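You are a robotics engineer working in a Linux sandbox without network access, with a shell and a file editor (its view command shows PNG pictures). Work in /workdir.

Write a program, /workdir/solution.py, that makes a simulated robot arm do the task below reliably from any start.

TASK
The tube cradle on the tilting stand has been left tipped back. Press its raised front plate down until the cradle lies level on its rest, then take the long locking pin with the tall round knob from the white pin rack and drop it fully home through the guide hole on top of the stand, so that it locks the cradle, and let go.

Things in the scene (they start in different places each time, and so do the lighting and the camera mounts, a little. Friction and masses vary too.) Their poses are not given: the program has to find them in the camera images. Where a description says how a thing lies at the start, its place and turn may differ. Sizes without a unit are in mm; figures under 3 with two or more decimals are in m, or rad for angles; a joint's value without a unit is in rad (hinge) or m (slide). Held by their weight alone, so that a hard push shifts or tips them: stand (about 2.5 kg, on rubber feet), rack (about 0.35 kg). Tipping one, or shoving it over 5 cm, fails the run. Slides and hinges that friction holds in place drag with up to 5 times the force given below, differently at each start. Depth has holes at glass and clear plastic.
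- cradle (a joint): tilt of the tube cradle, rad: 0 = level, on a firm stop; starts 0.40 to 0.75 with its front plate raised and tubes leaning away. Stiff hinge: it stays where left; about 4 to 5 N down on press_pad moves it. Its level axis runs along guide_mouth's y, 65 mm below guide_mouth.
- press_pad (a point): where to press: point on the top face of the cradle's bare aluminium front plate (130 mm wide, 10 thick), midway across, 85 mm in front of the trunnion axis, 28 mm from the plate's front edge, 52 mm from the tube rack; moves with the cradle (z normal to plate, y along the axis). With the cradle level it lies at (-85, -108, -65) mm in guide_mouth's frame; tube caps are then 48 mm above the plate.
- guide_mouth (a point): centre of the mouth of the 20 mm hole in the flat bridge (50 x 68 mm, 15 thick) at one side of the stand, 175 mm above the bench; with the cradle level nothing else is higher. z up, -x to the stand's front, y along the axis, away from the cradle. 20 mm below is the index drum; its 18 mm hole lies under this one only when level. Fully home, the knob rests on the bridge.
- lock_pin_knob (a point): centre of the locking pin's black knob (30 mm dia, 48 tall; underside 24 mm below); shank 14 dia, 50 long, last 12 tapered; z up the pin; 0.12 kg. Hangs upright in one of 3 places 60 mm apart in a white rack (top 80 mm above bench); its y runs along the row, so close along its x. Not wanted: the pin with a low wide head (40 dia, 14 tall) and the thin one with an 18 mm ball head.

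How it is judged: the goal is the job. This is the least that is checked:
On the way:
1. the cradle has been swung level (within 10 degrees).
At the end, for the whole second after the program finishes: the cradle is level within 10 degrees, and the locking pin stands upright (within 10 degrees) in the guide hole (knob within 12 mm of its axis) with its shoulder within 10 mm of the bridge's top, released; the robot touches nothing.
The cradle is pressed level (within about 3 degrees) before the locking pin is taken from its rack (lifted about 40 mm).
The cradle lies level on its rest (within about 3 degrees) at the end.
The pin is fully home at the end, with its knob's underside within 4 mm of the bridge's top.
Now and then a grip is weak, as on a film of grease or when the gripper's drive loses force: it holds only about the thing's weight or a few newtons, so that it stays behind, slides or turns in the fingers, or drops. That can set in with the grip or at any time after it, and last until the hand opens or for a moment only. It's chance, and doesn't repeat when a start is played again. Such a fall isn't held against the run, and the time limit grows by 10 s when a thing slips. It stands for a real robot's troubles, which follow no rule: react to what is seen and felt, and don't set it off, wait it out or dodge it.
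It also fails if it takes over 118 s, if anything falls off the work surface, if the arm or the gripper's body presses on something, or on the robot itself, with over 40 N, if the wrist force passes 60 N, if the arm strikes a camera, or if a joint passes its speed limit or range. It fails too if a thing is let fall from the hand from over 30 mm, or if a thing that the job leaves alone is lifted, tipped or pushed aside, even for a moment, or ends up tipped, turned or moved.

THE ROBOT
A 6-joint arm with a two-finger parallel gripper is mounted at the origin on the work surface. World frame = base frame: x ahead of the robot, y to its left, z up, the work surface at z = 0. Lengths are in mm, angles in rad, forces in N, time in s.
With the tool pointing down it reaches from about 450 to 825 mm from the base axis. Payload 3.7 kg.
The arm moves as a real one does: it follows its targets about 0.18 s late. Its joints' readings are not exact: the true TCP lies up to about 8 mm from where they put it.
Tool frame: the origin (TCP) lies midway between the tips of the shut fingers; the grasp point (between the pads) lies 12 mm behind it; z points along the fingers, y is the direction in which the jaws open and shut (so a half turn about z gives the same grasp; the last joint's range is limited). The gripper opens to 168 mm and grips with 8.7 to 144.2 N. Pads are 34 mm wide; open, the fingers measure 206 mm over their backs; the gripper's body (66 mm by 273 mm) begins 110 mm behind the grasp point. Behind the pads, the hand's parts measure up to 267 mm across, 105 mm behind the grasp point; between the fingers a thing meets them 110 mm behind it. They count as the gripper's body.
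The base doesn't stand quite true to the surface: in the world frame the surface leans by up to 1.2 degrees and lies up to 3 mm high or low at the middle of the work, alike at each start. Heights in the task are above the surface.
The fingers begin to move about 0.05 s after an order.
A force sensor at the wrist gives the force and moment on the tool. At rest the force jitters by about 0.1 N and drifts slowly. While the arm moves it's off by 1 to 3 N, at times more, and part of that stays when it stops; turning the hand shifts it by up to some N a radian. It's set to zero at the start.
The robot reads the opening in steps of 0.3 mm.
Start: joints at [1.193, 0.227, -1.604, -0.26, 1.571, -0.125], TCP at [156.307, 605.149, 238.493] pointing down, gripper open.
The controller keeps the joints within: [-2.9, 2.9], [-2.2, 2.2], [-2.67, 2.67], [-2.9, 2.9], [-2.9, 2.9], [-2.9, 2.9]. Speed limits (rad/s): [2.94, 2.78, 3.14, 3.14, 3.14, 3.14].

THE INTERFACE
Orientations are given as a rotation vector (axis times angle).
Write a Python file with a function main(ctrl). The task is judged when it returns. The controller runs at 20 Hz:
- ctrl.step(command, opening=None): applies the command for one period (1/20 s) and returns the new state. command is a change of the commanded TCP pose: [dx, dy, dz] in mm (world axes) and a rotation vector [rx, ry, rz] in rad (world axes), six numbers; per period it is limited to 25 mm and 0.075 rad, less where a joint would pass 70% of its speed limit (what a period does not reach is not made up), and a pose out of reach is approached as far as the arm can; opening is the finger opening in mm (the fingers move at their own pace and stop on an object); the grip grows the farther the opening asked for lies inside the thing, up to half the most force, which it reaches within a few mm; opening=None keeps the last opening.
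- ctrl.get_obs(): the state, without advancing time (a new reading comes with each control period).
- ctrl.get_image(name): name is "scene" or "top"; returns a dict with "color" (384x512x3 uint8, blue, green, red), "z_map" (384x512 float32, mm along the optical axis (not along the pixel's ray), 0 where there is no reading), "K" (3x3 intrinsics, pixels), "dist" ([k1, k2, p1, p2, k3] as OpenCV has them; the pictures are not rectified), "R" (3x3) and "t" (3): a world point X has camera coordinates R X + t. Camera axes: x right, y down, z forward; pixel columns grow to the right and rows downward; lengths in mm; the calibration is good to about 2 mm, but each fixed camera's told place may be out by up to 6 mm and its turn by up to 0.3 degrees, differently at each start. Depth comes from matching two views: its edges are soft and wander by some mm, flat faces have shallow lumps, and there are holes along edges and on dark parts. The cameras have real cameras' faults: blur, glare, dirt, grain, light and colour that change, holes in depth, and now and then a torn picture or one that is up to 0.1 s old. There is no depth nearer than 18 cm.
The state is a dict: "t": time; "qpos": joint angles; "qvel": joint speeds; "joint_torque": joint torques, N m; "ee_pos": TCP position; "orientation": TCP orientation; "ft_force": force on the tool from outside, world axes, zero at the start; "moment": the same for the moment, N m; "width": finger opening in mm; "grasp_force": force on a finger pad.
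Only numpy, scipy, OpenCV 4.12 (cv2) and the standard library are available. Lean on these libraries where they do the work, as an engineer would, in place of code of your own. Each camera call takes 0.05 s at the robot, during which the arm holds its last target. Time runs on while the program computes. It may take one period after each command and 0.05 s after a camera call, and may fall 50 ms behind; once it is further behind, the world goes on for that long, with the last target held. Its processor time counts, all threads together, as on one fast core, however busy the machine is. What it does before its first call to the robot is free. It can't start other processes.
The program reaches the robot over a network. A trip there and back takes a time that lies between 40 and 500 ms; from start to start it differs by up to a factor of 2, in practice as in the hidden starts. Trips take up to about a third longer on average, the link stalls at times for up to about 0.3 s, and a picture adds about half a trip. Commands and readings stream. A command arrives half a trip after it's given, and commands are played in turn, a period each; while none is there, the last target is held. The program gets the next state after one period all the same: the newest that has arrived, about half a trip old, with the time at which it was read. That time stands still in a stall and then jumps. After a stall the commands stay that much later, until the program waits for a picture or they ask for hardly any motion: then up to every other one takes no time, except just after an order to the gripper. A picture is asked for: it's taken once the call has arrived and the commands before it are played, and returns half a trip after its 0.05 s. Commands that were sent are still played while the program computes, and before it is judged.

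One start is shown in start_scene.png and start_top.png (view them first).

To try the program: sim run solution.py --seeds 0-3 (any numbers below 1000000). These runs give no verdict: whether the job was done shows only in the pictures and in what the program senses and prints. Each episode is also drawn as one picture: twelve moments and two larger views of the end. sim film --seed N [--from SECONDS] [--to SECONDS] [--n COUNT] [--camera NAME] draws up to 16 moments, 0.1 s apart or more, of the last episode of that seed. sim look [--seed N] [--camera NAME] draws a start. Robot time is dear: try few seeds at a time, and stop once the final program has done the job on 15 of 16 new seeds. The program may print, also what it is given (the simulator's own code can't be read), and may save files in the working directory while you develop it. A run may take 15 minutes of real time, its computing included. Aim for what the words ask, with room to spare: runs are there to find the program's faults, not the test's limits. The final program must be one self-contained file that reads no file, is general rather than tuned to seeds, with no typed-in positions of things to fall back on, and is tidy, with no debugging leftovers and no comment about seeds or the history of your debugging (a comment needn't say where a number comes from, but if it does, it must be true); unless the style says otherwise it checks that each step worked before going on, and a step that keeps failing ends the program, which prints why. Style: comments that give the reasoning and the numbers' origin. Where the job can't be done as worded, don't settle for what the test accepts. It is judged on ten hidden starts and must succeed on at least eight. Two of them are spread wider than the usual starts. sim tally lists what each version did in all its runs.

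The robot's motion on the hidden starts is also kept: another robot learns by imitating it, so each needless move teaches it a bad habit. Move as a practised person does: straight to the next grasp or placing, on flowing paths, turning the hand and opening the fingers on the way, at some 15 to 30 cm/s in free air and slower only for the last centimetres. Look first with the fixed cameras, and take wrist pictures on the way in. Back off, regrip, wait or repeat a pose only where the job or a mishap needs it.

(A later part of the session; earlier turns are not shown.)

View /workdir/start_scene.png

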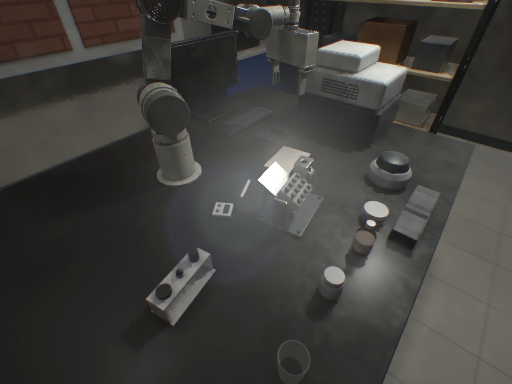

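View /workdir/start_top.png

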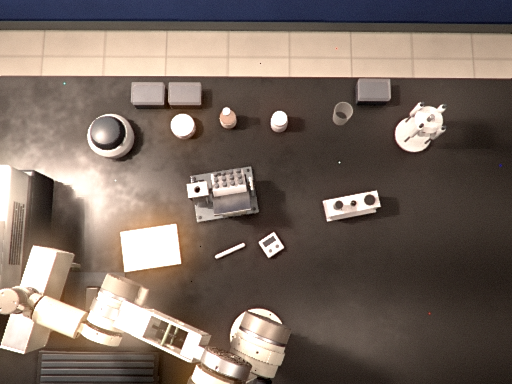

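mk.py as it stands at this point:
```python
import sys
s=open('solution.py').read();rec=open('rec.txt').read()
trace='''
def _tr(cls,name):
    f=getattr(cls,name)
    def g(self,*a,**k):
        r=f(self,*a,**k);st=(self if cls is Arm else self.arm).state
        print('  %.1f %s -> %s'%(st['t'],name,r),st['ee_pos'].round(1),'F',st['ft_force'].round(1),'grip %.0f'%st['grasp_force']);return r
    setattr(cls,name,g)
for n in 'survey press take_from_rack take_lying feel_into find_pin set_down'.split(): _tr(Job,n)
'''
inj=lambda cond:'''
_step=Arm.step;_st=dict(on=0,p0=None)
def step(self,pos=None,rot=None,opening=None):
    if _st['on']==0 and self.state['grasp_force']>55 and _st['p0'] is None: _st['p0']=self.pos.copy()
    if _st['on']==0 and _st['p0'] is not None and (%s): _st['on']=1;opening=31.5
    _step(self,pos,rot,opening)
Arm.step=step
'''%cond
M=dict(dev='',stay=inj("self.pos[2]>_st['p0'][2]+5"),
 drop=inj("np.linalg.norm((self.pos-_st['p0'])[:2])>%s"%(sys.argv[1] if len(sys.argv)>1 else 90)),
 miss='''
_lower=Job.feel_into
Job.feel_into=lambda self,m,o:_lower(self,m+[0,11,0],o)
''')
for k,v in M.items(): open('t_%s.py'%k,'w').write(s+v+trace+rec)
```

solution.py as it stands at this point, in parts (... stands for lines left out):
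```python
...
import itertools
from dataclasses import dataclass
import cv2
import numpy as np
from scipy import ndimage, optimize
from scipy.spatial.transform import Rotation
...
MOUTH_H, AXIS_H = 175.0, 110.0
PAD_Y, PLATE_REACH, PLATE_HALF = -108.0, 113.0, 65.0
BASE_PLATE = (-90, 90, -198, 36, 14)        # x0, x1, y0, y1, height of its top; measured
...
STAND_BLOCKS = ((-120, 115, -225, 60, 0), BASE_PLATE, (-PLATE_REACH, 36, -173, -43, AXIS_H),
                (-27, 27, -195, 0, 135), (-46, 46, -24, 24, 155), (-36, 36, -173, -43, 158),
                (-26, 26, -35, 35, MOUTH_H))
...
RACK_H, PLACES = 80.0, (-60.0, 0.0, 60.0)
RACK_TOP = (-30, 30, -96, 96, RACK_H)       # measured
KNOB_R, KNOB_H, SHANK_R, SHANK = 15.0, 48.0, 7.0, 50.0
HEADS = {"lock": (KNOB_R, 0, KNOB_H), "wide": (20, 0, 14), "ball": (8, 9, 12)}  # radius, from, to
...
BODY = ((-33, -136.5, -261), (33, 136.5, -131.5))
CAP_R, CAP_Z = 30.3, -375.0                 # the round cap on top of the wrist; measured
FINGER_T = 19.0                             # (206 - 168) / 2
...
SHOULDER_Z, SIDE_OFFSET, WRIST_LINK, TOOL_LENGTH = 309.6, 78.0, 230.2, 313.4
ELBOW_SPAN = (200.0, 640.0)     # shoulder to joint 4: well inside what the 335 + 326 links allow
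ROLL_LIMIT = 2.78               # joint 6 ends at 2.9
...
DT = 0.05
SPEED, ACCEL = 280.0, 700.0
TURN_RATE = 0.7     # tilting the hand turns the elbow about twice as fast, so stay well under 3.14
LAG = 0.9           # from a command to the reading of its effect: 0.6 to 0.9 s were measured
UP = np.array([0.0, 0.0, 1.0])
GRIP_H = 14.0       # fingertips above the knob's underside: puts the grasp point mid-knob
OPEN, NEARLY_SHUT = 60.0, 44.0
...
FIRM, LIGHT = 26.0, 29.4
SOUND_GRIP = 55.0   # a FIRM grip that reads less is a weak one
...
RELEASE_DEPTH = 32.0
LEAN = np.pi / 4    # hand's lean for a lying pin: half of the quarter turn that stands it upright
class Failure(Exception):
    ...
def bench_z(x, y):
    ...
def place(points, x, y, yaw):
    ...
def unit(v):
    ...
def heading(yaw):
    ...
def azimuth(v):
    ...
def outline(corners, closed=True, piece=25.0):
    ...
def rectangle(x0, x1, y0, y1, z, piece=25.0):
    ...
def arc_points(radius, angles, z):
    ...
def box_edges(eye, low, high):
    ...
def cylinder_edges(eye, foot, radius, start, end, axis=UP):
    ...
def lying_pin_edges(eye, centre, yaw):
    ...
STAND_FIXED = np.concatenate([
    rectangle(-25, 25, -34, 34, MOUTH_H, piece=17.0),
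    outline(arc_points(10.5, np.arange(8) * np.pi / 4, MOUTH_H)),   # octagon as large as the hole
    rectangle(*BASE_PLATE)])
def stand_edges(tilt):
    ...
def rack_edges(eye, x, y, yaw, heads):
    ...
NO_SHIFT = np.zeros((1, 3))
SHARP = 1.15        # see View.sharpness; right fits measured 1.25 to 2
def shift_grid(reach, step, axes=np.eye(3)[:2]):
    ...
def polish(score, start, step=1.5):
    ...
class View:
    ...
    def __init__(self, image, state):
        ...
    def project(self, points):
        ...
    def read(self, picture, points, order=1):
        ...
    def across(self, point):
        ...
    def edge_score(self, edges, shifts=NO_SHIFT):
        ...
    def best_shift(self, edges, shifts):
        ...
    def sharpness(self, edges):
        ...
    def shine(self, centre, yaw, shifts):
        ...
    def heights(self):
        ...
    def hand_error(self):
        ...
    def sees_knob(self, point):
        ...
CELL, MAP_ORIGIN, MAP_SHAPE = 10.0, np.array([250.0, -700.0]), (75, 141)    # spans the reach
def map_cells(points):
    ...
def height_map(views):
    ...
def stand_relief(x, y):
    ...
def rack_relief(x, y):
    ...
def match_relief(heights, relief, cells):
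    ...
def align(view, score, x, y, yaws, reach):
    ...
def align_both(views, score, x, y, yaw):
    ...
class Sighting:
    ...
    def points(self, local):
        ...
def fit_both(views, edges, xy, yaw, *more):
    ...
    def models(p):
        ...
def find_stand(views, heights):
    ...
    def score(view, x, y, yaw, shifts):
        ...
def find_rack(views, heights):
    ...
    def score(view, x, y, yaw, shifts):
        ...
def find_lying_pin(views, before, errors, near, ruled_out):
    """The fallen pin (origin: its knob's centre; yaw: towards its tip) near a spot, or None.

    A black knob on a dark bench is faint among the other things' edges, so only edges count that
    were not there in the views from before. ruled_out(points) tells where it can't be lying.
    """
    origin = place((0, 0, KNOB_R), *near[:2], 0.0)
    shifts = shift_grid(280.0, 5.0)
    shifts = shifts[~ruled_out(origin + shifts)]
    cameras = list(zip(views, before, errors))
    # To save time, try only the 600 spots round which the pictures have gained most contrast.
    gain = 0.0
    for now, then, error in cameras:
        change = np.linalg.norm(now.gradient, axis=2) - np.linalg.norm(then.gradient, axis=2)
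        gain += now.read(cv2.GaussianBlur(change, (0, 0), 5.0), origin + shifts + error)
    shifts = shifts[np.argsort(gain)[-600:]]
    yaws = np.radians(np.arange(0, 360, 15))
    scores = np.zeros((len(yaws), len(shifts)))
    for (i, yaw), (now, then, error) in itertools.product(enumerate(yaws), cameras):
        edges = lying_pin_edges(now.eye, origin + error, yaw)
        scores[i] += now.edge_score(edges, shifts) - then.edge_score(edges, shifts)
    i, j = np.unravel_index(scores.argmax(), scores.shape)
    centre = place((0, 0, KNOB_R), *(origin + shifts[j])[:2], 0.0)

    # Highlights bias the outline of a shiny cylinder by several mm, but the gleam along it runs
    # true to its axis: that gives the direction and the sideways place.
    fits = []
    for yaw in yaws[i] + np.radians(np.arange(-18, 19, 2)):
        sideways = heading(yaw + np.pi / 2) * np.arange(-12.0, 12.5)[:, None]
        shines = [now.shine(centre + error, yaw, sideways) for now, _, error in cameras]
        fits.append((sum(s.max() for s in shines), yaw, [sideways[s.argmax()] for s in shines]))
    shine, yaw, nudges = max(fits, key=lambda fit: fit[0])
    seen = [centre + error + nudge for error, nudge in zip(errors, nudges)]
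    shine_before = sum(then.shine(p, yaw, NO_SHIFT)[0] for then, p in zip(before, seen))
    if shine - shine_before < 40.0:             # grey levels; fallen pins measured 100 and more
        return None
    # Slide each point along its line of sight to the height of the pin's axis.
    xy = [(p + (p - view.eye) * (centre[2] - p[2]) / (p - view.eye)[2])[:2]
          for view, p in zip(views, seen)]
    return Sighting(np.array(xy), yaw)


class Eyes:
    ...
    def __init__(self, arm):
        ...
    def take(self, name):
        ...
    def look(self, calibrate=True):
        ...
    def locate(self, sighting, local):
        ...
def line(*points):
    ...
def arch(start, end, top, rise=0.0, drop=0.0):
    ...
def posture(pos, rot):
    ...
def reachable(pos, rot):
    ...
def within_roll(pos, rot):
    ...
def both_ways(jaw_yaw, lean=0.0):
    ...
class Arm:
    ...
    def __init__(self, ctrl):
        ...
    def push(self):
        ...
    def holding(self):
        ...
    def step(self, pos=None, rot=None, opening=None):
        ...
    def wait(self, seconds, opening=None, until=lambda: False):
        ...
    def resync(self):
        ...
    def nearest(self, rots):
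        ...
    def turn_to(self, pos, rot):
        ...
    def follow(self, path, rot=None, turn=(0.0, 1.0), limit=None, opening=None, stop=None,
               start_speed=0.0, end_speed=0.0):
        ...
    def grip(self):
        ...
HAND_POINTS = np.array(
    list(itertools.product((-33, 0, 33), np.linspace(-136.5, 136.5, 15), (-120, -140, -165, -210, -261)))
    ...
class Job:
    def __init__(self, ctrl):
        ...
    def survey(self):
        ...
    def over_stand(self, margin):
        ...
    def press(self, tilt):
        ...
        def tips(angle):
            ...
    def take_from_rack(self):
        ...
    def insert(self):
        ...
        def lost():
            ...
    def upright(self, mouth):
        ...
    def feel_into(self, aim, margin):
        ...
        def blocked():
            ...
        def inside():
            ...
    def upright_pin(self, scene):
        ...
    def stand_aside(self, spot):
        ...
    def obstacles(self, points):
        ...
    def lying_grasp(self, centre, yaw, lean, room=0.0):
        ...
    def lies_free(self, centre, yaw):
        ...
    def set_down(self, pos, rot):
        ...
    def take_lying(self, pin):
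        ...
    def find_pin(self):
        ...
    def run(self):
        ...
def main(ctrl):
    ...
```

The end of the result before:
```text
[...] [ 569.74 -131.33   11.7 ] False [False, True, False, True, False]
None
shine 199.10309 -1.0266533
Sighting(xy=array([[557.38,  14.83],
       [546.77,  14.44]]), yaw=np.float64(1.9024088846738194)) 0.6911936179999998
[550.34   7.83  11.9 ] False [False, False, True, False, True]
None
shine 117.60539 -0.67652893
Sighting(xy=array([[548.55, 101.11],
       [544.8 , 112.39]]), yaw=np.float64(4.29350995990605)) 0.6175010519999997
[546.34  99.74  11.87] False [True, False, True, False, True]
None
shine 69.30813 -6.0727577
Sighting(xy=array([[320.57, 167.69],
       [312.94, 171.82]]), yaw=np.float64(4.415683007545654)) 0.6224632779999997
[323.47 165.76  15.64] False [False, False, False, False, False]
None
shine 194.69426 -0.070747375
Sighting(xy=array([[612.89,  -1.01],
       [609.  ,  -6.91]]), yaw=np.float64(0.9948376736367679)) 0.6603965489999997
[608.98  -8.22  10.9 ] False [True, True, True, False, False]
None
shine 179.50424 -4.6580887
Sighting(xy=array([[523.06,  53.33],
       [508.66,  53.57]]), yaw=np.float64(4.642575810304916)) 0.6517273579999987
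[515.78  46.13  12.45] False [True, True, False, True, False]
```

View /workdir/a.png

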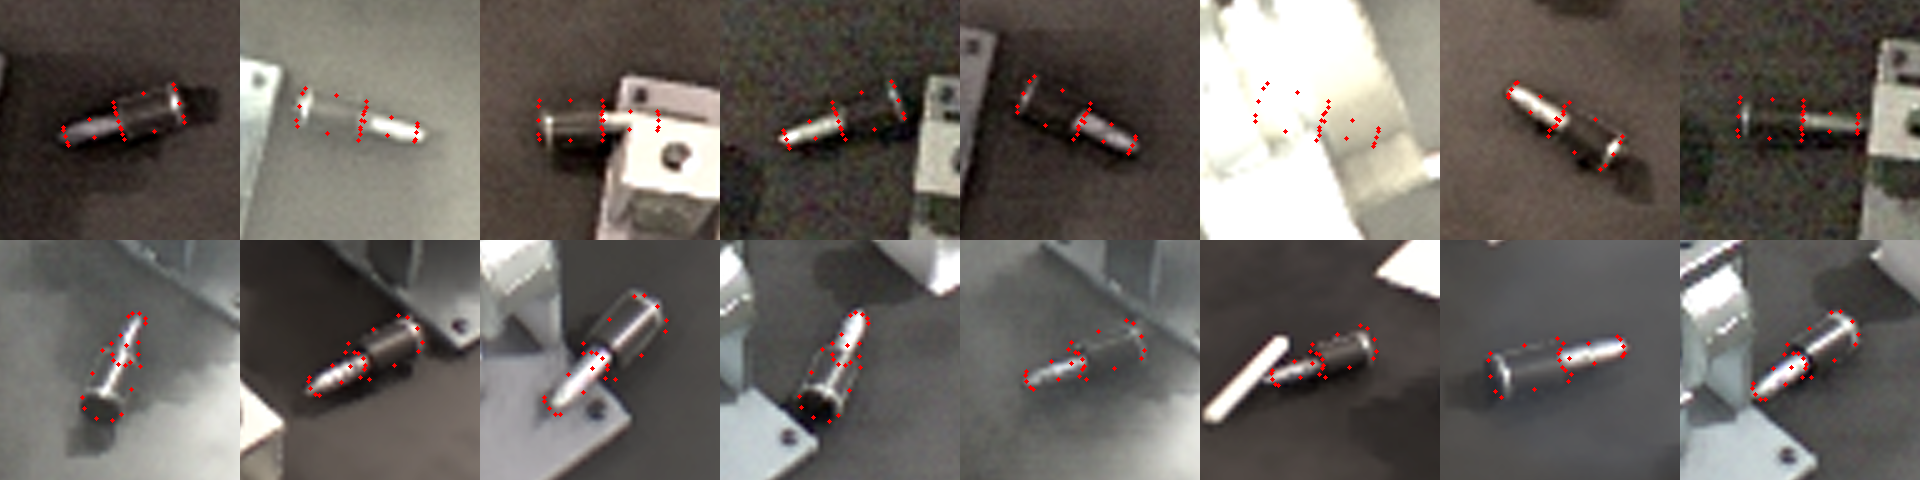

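```bash
cd /workdir; sed -i 's/fallen pins measured 100 and more/fallen pins measured 75 and more/' solution.py; python3 -c "import solution"; python3 mk.py; sim run t_miss.py --seeds 15-16; sim run t_drop.py --seeds 12-14 | tee drop3.log
```

```text
seed 15: ran (28.28 s, 1.09 s of it while the program computed)
  peaks (forces smoothed over 0.04 s; joint_speed as a share of its limit): {'wrist_N': 24.94, 'joint_speed': 0.26}
  printed:
      1.1 survey -> None [156.2 605.  238. ] F [-0.1  0.1 -0.1] grip 0
      7.9 press -> None [429.3 194.8 109.2] F [-9.3 -1.5 11.8] grip 6
      13.4 take_from_rack -> True [ 497.9 -236.6   93.1] F [-0.3 -0.2 -0.8] grip 72
      20.2 feel_into -> False [529.9 291.3 244.3] F [-0.   0.1 -1. ] grip 12
    the pin's tip met the bridge: trying beside that spot
      22.7 feel_into -> False [530.6 298.1 244.2] F [-0.4  0.  -0.6] grip 12
    the pin's tip met the bridge: trying beside that spot
      24.6 feel_into -> True [529.6 284.3 233.4] F [-0.4  0.1 -1. ] grip 12
      26.8 find_pin -> home [529.6 273.3 286.5] F [ 0.4 -0.1  0.5] grip 0
    done: the cradle is level and the pin is home
    data/run_220775_1515.pkl
seed 16: ran (29.36 s, 0.84 s of it while the program computed)
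  peaks (forces smoothed over 0.04 s; joint_speed as a share of its limit): {'wrist_N': 21.84, 'joint_speed': 0.23}
  printed:
      1.0 survey -> None [156.2 605.  238. ] F [0.2 0.1 0. ] grip 0
      10.2 press -> None [ 550.4 -239.7  107.2] F [-9.   2.6 11.2] grip 5
      15.4 take_from_rack -> True [622.2 204.6  90.2] F [ 0.1 -0.2 -0.9] grip 72
      21.5 feel_into -> False [ 635.8 -126.2  243.3] F [-0.  -0.5 -0.8] grip 13
    the pin's tip met the bridge: trying beside that spot
      23.9 feel_into -> False [ 634.6 -119.1  243.2] F [ 0.4 -0.  -0.8] grip 13
    the pin's tip met the bridge: trying beside that spot
      25.8 feel_into -> True [ 637.2 -133.   232.2] F [-0.1 -0.1 -0.5] grip 13
      27.9 find_pin -> home [ 637.7 -144.1  285. ] F [ 0.6 -0.1  0.4] grip 0
    done: the cradle is level and the pin is home
    data/run_220777_1517.pkl
seed 15 drawn, picture: /workdir/pics/film_40_15.png
seed 16 drawn, picture: /workdir/pics/film_40_16.png
2 run
seed 12: ran (48.28 s, 1.58 s of it while the program computed)
  peaks (forces smoothed over 0.04 s; joint_speed as a share of its limit): {'wrist_N': 18.78, 'joint_speed': 0.27}
  printed:
      1.0 survey -> None [156.2 605.  238. ] F [-0.2  0.1 -0. ] grip 0
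      9.9 press -> None [ 417.7 -284.3  109.7] F [-7.7  2.4  9.4] grip 4
      15.3 take_from_rack -> True [501.5 235.5  92.3] F [-0.7 -0.4 -1.2] grip 72
    the pin has slipped out of the fingers
      23.9 find_pin -> Sighting(xy=array([[644.66803456, -27.79804991],
           [643.3739612 , -35.42235632]]), yaw=np.float64(4.5553093477052)) [148.  540.3 283.2] F [-0.5  0.1  0.2] grip 0
      29.7 set_down -> None [641.2 -34.8  10.5] F [-0.5 -0.1  0.3] grip 0
      36.0 set_down -> None [578.3 -46.2  11.5] F [-0.5  0.3 -1.6] grip 71
      38.3 take_lying -> True [578.  -45.6  12.8] F [-0.7  0.  -0.6] grip 70
      44.7 feel_into -> True [ 512.7 -191.2  244.7] F [-0.6  0.3 -1.2] grip 11
      46.7 find_pin -> home [ 513.1 -191.6  286.4] F [-0.6 -0.1  0.6] grip 0
    done: the cradle is level and the pin is home
    data/run_220858_3184.pkl
seed 13: ran (48.89 s, 1.44 s of it while the program computed)
  peaks (forces smoothed over 0.04 s; joint_speed as a share of its limit): {'wrist_N': 31.43, 'joint_speed': 0.39}
  printed:
      1.3 survey -> None [156.2 605.  238. ] F [ 0.1  0.1 -0.1] grip 0
      9.0 press -> None [ 396.  -159.1  110.2] F [-12.1   4.   16.5] grip 8
      14.6 take_from_rack -> True [535.9 242.   91.4] F [ 1.   0.1 -1.7] grip 72
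    the pin has slipped out of the fingers
      24.5 find_pin -> Sighting(xy=array([[533.94931887,  46.91667879],
           [518.46742399,  46.13025241]]), yaw=np.float64(4.625122517784973)) [135.6 543.5 283.5] F [1.  0.4 0.3] grip 0
      29.9 set_down -> None [526.8  39.2  13.4] F [0.7 0.1 0.4] grip 0
      36.0 set_down -> None [578.3  46.6  13.2] F [ 1.1 -0.5 -2.2] grip 72
      38.4 take_lying -> True [577.8  47.5  12.8] F [ 0.7  0.1 -1.4] grip 72
      45.2 feel_into -> True [482.9 -59.9 245.3] F [ 1.1 -0.6 -1. ] grip 7
      47.4 find_pin -> home [482.8 -59.8 287.6] F [ 0.5  0.  -0. ] grip 0
    done: the cradle is level and the pin is home
    data/run_220857_3183.pkl
seed 14: ran (24.77 s, 1.03 s of it while the program computed)
  peaks (forces smoothed over 0.04 s; joint_speed as a share of its limit): {'wrist_N': 23.95, 'joint_speed': 0.27}
  printed:
      0.9 survey -> None [156.2 605.  238. ] F [ 0.2 -0.   0. ] grip 0
      10.3 press -> None [ 482.1 -329.7  108.3] F [-11.7   5.3  15.2] grip 7
      15.0 take_from_rack -> True [576.5  26.3  91.3] F [ 0.1  0.2 -0.9] grip 72
    the pin has slipped out of the fingers
      23.1 find_pin -> Sighting(xy=array([[452.3290058 , -67.33962178],
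           [444.78736316, -63.54357284]]), yaw=np.float64(0.03490658503988659)) [373.8 417.2 282.9] F [0.2 0.1 0.2] grip 0
    gave up: the fallen pin lies where the hand has no room to take it
    data/run_220821_3187.pkl
seed 12 drawn, picture: /workdir/pics/film_43_12.png
seed 13 drawn, picture: /workdir/pics/film_43_13.png
seed 14 drawn, picture: /workdir/pics/film_43_14.png
3 run
```

View /workdir/pics/film_43_14.png

```bash
cd /workdir; cat > v.py <<'E'
import pickle,numpy as np,solution as S
np.set_printoptions(precision=1,suppress=True,linewidth=170)
exec('class C'+open('off3.py').read().split('class C')[1].split('T=[]')[0])
log,ims=pickle.load(open('data/run_220821_3187.pkl','rb'));c=C(ims);J=S.Job(c);c.k=2;J.eyes.look()
p=S.Sighting(np.array([[452.3,-67.3],[444.8,-63.5]]),.035);cen=J.eyes.locate(p,(0,0,15));print(cen,J.stand)
for l in (0,.35,-.35,.785,-.785):
    for r in S.both_ways(p.yaw-np.pi/2,l):
        pos=cen+r.apply(S.UP)*(15-17*abs(np.sin(l))-4)/np.cos(l);h=pos+r.apply(S.HAND_POINTS);bad=J.obstacles(h)>=h[:,2]-S.bench_z(h[:,0],h[:,1])
        print(l,np.round(S.posture(pos,r),2),np.round(S.posture(pos+S.UP*180,r),2),bad.sum(),S.HAND_POINTS[bad][:3].tolist())
E
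python3 v.py; awk 'length>100' solution.py; cat solution.py | sed -n '/^# =* The job/,$p'
```

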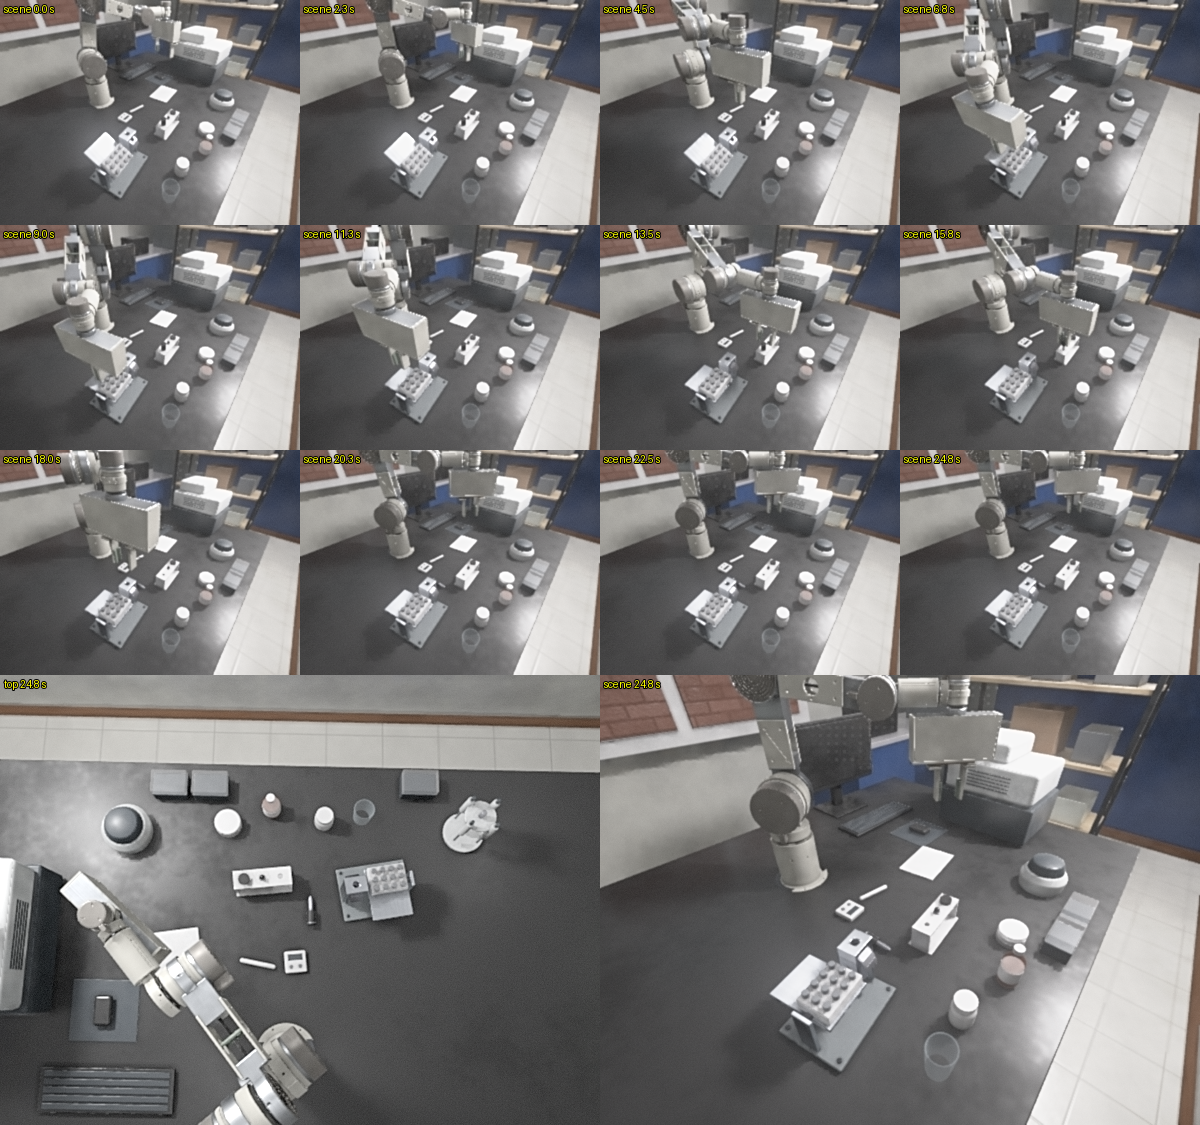

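```text
[452.7 -76.7  13.7] Sighting(xy=array([[ 534.8, -203.4],
       [ 532.7, -203.5]]), yaw=np.float64(0.18003923827829277))
0 [222.3  -0.4] [290.1  -0.4] 2 [[33.0, 136.5, -120.0], [33.0, 136.5, -140.0]]
0 [222.3   2.8] [290.1   2.8] 2 [[-33.0, -136.5, -120.0], [-33.0, -136.5, -140.0]]
0.35 [150.2  -0.5] [164.5  -0.5] 0 []
0.35 [150.2   2.7] [164.5   2.7] 0 []
-0.35 [347.1  -0.3] [421.5  -0.3] 10 [[0.0, 117.0, -165.0], [0.0, 136.5, -120.0], [0.0, 136.5, -140.0]]
-0.35 [347.1   2.9] [421.5   2.9] 10 [[-33.0, -136.5, -120.0], [-33.0, -136.5, -140.0], [-33.0, -136.5, -165.0]]
0.785 [217.8  -0.6] [58.7 -0.6] 0 []
0.785 [217.8   2.6] [58.7  2.6] 0 []
-0.785 [516.   -0.2] [574.4  -0.2] 16 [[-33.0, 117.0, -120.0], [-33.0, 117.0, -140.0], [-33.0, 117.0, -165.0]]
-0.785 [516.   3.] [574.4   3. ] 16 [[-33.0, -136.5, -120.0], [-33.0, -136.5, -140.0], [-33.0, -117.0, -120.0]]
    list(itertools.product((-33, 0, 33), np.linspace(-136.5, 136.5, 15), (-120, -140, -165, -210, -261)))
            on_rest = gap < 2.5 and arm.push > np.median(felt[-25:]) + 3.0      # 2.5 mm: 1.5 degrees
        """Whether a pin there lies flat, square to the arm, and leaves room for the leaning hand."""
# ========================================== The job ==========================================

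# The hand's underside in the tool frame, for checking clearance: the body, and the fingers
# standing OPEN.
HAND_POINTS = np.array(
    list(itertools.product((-33, 0, 33), np.linspace(-136.5, 136.5, 15), (-120, -140, -165, -210, -261)))
    + list(itertools.product((-17, 0, 17), (-49, -30, 30, 49), (0, -20, -50, -85))))


class Job:
    def __init__(self, ctrl):
        self.arm = Arm(ctrl)
        self.eyes = Eyes(self.arm)
        self.tip = None     # the held pin's tip, in the tool frame
        self.survey()

    def survey(self):
        for _ in range(4):      # a picture may be torn or dazzled
            self.first_views = self.eyes.look()
            self.heights = height_map(self.first_views)
            stand = find_stand(self.first_views, self.heights)
            rack = find_rack(self.first_views, self.heights)
            if stand and rack and all(error is not None for error in self.eyes.errors):
                (self.stand, self.tilt), (self.rack, self.slot) = stand, rack
                return
        raise Failure("the stand, the rack or the hand can't be made out in the pictures")

    def over_stand(self, margin):
        """z of the stand's highest part (with the cradle level), plus a margin."""
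        return bench_z(*self.stand.xy[0]) + MOUTH_H + margin

    def press(self, tilt):
        """Swing the cradle down onto its rest with the shut fingers."""
        arm = self.arm
        origin = self.eyes.locate(self.stand, (0, 0, AXIS_H))[:2]
        # The plate rises towards its front edge, so it is the fingertips' front edge that touches.
        # That edge rides on one spot of the plate, and the tips end up flat over press_pad.
        radius = 80.0 + FINGER_T

        def tips(angle):
            local = np.broadcast_arrays(FINGER_T - radius * np.cos(angle), PAD_Y,
                                        AXIS_H + radius * np.sin(angle))
            return place(np.stack(local, -1), *origin, self.stand.yaw)

        level, touch = tips(0.0), tips(tilt) + UP * 10.0
        arm.follow(arch(arm.pos, touch, self.over_stand(60.0)),
                   within_roll(level, arm.nearest(both_ways(self.stand.yaw))), turn=(0.0, 0.9),
                   opening=lambda _: 0.0, end_speed=50.0)
        # The hinge drags with 25 N at most; more than that means something is in the way.
        jammed = arm.follow(np.vstack([touch, tips(np.linspace(tilt, 0.01, 60))]),
                            limit=lambda z: np.clip(4.0 * (z - level[2]), 3.0, 50.0),
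                            stop=lambda: arm.push > 35.0, start_speed=50.0, end_speed=3.0)

        # On the rest the force grows by up to 40 N/mm (measured near the base, where the arm is
        # stiffest), and is felt only after LAG. So creep at a pace set by the gap that will be left
        # once the commands under way have been played, down to 0.6 mm/s: 20 N in one LAG.
        felt, on_rest = [], False
        while not (jammed or on_rest) and arm.pos[2] > level[2] - 8.0:
            gap = arm.state["ee_pos"][2] - level[2]
            under_way = arm.sent[-round(LAG / DT)][2] - arm.pos[2]
            arm.step(arm.pos - UP * DT * np.clip(0.6 + 2.0 * (gap - under_way), 0.6, 3.0))
            felt.append(arm.push)
            on_rest = gap < 2.5 and arm.push > np.median(felt[-25:]) + 3.0      # 2.5 mm: 1.5 degrees
            jammed = arm.push > 35.0
        too_low = arm.state["ee_pos"][2] < level[2] - 2.5
        arm.step(arm.pos + UP * 3.0)            # unload at once
        if too_low or not on_rest:
            arm.follow(line(arm.pos, arm.pos + UP * 100.0), start_speed=60.0)
            raise Failure("the cradle's rest was not felt at the level height")

    def take_from_rack(self):
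        arm, eyes = self.arm, self.eyes
        local = (0, self.slot, RACK_H + GRIP_H)
        # Pause with the tips 15 mm over the knob, to calibrate where it matters.
        hover = eyes.locate(self.rack, local) + UP * (KNOB_H - GRIP_H + 15.0)
        clear = self.over_stand(0.0)
        # Coming from the plate, the fingers open only once they are above the tubes.
        arm.follow(arch(arm.pos, hover, clear + 45.0, max(0.0, clear - 20.0 - arm.pos[2]), 10.0),
                   within_roll(hover, arm.nearest(both_ways(self.rack.yaw))), turn=(0.15, 0.9),
                   opening=lambda point: OPEN if point[2] > clear else None, start_speed=60.0)
        arm.wait(0.15)
        eyes.look()
        grasp = eyes.locate(self.rack, local)
        arm.follow(line(arm.pos, grasp + UP * 40.0, grasp), limit=lambda z: 110.0,
                   opening=lambda point: NEARLY_SHUT if point[2] < grasp[2] + 25.0 else None)
        self.tip = np.array([0.0, 0.0, GRIP_H + SHANK])
        return arm.grip()

    def insert(self):
        """Carry the pin to the guide hole and lower it to RELEASE_DEPTH; False if it is lost."""
        arm, eyes = self.arm, self.eyes
        mouth = eyes.locate(self.stand, (0, 0, MOUTH_H))
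        rot = self.upright(mouth)
        # The tip waits 30 mm over the mouth: a pin that has slid in the fingers still clears it.
        hover = mouth - rot.apply(self.tip) + UP * 30.0
        # A pin in the rack must rise by its shank's length; a lying one must clear all, then turn.
        rise = max(SHANK + 10.0, self.over_stand(-40.0) - arm.pos[2])
        grips = []

        def lost():
            grips.append(arm.state["grasp_force"])
            return not arm.holding

        if arm.follow(arch(arm.pos, hover, hover[2] + 15.0, rise, 2.0), rot, turn=(0.2, 0.95),
                      stop=lost) or arm.wait(0.15, until=lost):
            return False
        eyes.look()
        mouth = eyes.locate(self.stand, (0, 0, MOUTH_H))
        # After a weak grip the tip may hang lower than it should, so feel for it from higher up.
        margin = 2.0 if min(grips) > SOUND_GRIP else 25.0
        # The taper finds the hole from about 6 mm. After a miss, try that far round the first aim,
        # first across the jaws, which is where a pin can sit off-centre or askew.
        jaw = unit(rot.apply([0, 1, 0]) * [1, 1, 0])
        across = np.cross(UP, jaw)
        for offset in (0 * jaw, 7 * across, -7 * across, 7 * jaw, -7 * jaw, 14 * across,
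                       -14 * across):
            if arm.holding and self.feel_into(mouth + offset, margin):
                release = mouth + offset - rot.apply(self.tip) - UP * RELEASE_DEPTH
                # Keep the fingers off the bridge, even if a miss has pushed the pin up the pads.
                release[2] = max(release[2], mouth[2] + 15.0)
                arm.follow(line(arm.pos, release), limit=lambda z: 60.0, start_speed=10.0)
                arm.wait(0.15)
                return True
            if not arm.holding:
                return False
            print("the pin's tip met the bridge: trying beside that spot")
            margin = 2.0
        raise Failure("the pin does not go into the guide hole; it is still in the hand")

    def upright(self, mouth):
        """The hand's orientation that holds the pin upright over the hole."""
        arm = self.arm
        pin = unit(arm.rot.apply(self.tip))
        if pin[2] < -0.9:
            # Not turning the hand lets aiming errors at the rack and at the hole cancel.
            return within_roll(mouth, arm.rot)
        # A pin picked up lying: tip it down, with the hand leaning sideways as seen from the base,
        # where it costs the least reach.
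        tipped = Rotation.align_vectors(-UP, pin)[0] * arm.rot
        swing = azimuth(mouth) - azimuth(tipped.apply([0, 1, 0]))
        return Rotation.from_rotvec(UP * ((swing + np.pi / 2) % np.pi - np.pi / 2)) * tipped

    def feel_into(self, aim, margin):
        """Feel the tip past a point of the bridge's top, slowly from margin above it.

        Returns False if it is blocked there, with the tip lifted clear again.
        """
        arm = self.arm
        level = aim - arm.rot.apply(self.tip)       # the TCP when the tip is at that point
        free = arm.push
        # A grip that is already weak must not be eased further.
        ease = LIGHT if arm.state["grasp_force"] > SOUND_GRIP else None

        def blocked():
            return arm.push - free > 5.0            # moving alone shifts the reading by up to 3 N

        def inside():
            return arm.state["ee_pos"][2] < level[2] - 3.0

        # A blocked pin wedges between the pads and the force grows by about 5 N/mm (measured):
        # 8 mm/s keeps it under 40 N for the LAG that passes before it is felt.
        path = line(arm.pos, level + UP * (margin + 3.0), level - UP * 16.0)
        arm.follow(path, opening=lambda _: ease, stop=lambda: blocked() or inside(),
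                   limit=lambda z: np.clip(8.0 + 8.0 * (z - level[2] - margin), 8.0, 90.0))
        if inside():
            return True
        # The tip stands on the bridge, which tells how far down the pin really hangs.
        touch = np.r_[arm.pos[:2], arm.state["ee_pos"][2]]
        self.tip = self.tip + arm.rot.inv().apply(UP * min(0.0, level[2] - touch[2]))
        arm.step(touch)                             # unload at once
        arm.follow(line(touch, touch + UP * 8.0), start_speed=60.0)
        arm.wait(LAG)                               # until the readings show it free
        return False

    def upright_pin(self, scene):
        """Where the oblique view shows the pin standing: "home", "high", "rack" or None."""
        # A pin that is home ends 48 mm over the bridge; one stuck on the drum about 25 mm higher.
        for where, thing, local in (("high", self.stand, (0, 0, MOUTH_H + 70.0)),
                                    ("home", self.stand, (0, 0, MOUTH_H + 36.0)),
                                    ("rack", self.rack, (0, self.slot, RACK_H + 36.0))):
            if scene.sees_knob(thing.points(local)[1]):
                return where
        return None

    def stand_aside(self, spot):
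        """Take the arm out of both cameras' sight of a spot."""
        arm = self.arm
        # The oblique camera stands on the right, so the arm goes left, at most as far as it began.
        yaw = min(azimuth(spot) + 1.1, 1.35)
        aside = heading(yaw) * 560.0 + UP * self.over_stand(110.0)
        arm.follow(arch(arm.pos, aside, aside[2], max(0.0, self.over_stand(30.0) - arm.pos[2])),
                   arm.nearest(both_ways(yaw)), turn=(0.2, 1.0))
        arm.wait(0.15)

    def obstacles(self, points):
        """Height of what stood at each point before the pin fell."""
        heights = self.heights[map_cells(points + self.eyes.errors[0])]
        heights = np.where(heights > 16.0, heights, 0.0)    # 4 times the depth's noise
        # Depth blurs the stand and shows its cradle tipped, so the stand is taken from its sizes.
        origin = self.eyes.locate(self.stand, (0, 0, 0))
        x, y, _ = Rotation.from_euler("z", -self.stand.yaw).apply(points - origin).T
        for x0, x1, y0, y1, height in STAND_BLOCKS:
            heights[(x > x0) & (x < x1) & (y > y0) & (y < y1)] = height
        return heights

    def lying_grasp(self, centre, yaw, lean, room=0.0):
        """(TCP, orientation) for a knob lying with the tip towards yaw; None if it can't be had."""
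        rots = both_ways(yaw - np.pi / 2, lean)
        # The pads' lowest corner stays 4 mm above the bench.
        height = 17.0 * abs(np.sin(lean)) + 4.0
        pos = centre + rots[0].apply(UP) * (KNOB_R - height) / np.cos(lean)
        rots = [rot for rot in rots if reachable(pos, rot) and reachable(pos + UP * 180.0, rot)]
        if not rots:
            return None
        hand = pos + rots[0].apply(HAND_POINTS)
        hand = (hand + shift_grid(room + 2.0, room + 2.0)[:, None]).reshape(-1, 3)
        free = self.obstacles(hand) < hand[:, 2] - bench_z(hand[:, 0], hand[:, 1])
        return (pos, self.arm.nearest(rots)) if free.all() else None

    def lies_free(self, centre, yaw):
        """Whether a pin there lies flat, square to the arm, and leaves room for the leaning hand."""
        shank = centre + heading(yaw) * np.linspace(0, KNOB_H / 2 + SHANK + 10.0, 8)[:, None]
        return (abs(np.cos(yaw - azimuth(centre))) < 0.6 and not self.obstacles(shank).any()
                and self.lying_grasp(centre, yaw, LEAN, room=10.0) is not None)

    def set_down(self, pos, rot):
        """Come down on a pose at the bench from above everything else."""
        arm = self.arm
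        top = self.over_stand(30.0)
        rise, drop = max(0.0, top - 15.0 - arm.pos[2]), top - 15.0 - pos[2]
        way = np.linalg.norm((pos - arm.pos)[:2]) + rise + drop
        free = arm.push
        if arm.follow(arch(arm.pos, pos, top + 30.0, rise, drop), rot,
                      turn=(rise / way * 0.8, 1.0 - drop / way * 0.8),
                      limit=lambda z: np.interp(z - pos[2], [0, 30, 120], [10, 50, SPEED]),
                      stop=lambda: arm.push - free > 12.0):
            arm.follow(line(arm.pos, np.r_[arm.pos[:2], top]), start_speed=200.0)
            raise Failure("the hand met something on its way down to the bench")

    def take_lying(self, pin):
        """Grip the lying pin with the hand leaning over its knob, ready to be tipped upright.

        Where it has no room for that, the pin is first moved to the nearest spot that has.
        """
        arm = self.arm
        centre, yaw = self.eyes.locate(pin, (0, 0, KNOB_R)), pin.yaw
        if not self.lies_free(centre, yaw):
            leans = [lean for lean in (0.0, 0.35, -0.35, LEAN, -LEAN)
                     if self.lying_grasp(centre, yaw, lean, room=3.0)]
            spots = [(place((0, 0, KNOB_R), *(heading(a) * r)[:2], 0.0), a + side * np.pi / 2)
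                     for r in (530.0, 580.0, 630.0) for a in np.arange(-0.8, 0.81, 0.08)
                     for side in (1, -1)]
            spots.sort(key=lambda spot: np.linalg.norm(spot[0] - centre))
            spot = leans and next((spot for spot in spots if self.lies_free(*spot)
                                   and self.lying_grasp(*spot, leans[0], room=20.0)), None)
            if not spot:
                raise Failure("the fallen pin lies where the hand has no room to take it")
            self.set_down(*self.lying_grasp(centre, yaw, leans[0]))
            if not arm.grip():
                return False
            pos, _ = self.lying_grasp(*spot, leans[0])
            self.set_down(pos + UP * 1.5, Rotation.from_euler("z", spot[1] - yaw) * arm.rot)
            if not arm.holding:
                return False
            # Swing the opened fingers round the knob, lifted by what their corners dip.
            centre, yaw = spot
            arm.wait(0.3, OPEN)
            pos, rot = self.lying_grasp(centre, yaw, LEAN)
            arm.follow(line(arm.pos, (arm.pos + pos) / 2 + UP * 6.0, pos), rot)
        else:
            self.set_down(*self.lying_grasp(centre, yaw, LEAN))
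        # The pin is nearly balanced on its knob, and gripping may tip the shank down to the bench,
        # 10 mm lower at the tip. Halfway between, the taper can find the hole either way.
        tip = centre + heading(yaw) * (KNOB_H / 2 + SHANK) - UP * 5.0
        self.tip = arm.rot.inv().apply(tip - arm.pos)
        return arm.grip()

    def find_pin(self):
        """With the hand open and raised: where the pin stands, or its Sighting if it lies."""
        spot = self.arm.state["ee_pos"]
        # A standing pin shows from where the hand is, with no need to move away.
        found = self.upright_pin(self.eyes.take("scene"))
        if found:
            return found
        self.stand_aside(spot)
        last = None
        for _ in range(8):      # a fallen pin rolls for a while: wait until two sightings agree
            views = self.eyes.look(calibrate=False)
            found = self.upright_pin(views[1])
            if found:
                return found
            found = find_lying_pin(views, self.first_views, self.eyes.errors, spot,
                                   lambda points: self.obstacles(points) > 40.0)
            if found and last and np.linalg.norm(found.xy[0] - last.xy[0]) < 6.0:
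                return found
            last = found
        raise Failure("the pin is not home, nor in the rack, nor to be seen at rest on the bench")

    def run(self):
        arm = self.arm
        self.press(self.tilt)
        pin = "rack"
        for _ in range(5):
            if pin == "high":
                print("the pin stands on the drum: pressing the cradle again, so that it drops in")
                self.press(0.15)
            elif not ((self.take_from_rack() if pin == "rack" else self.take_lying(pin))
                      and self.insert()):
                print("the pin has slipped out of the fingers")
            # Let go if need be, and withdraw until the fingers are well clear of a seated knob.
            if arm.holding:
                arm.wait(0.2, OPEN)
            clear = np.r_[arm.pos[:2], max(arm.pos[2], self.over_stand(115.0))]
            arm.follow(line(arm.pos, clear),
                       opening=lambda point: OPEN if point[2] > self.over_stand(0.0) else None)
            pin = self.find_pin()
            if pin == "home":
                return
        raise Failure("the pin is still not home after five tries")


def main(ctrl):
    try:
        Job(ctrl).run()
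        print("done: the cradle is level and the pin is home")
    except Failure as failure:
        print("gave up:", failure)
```

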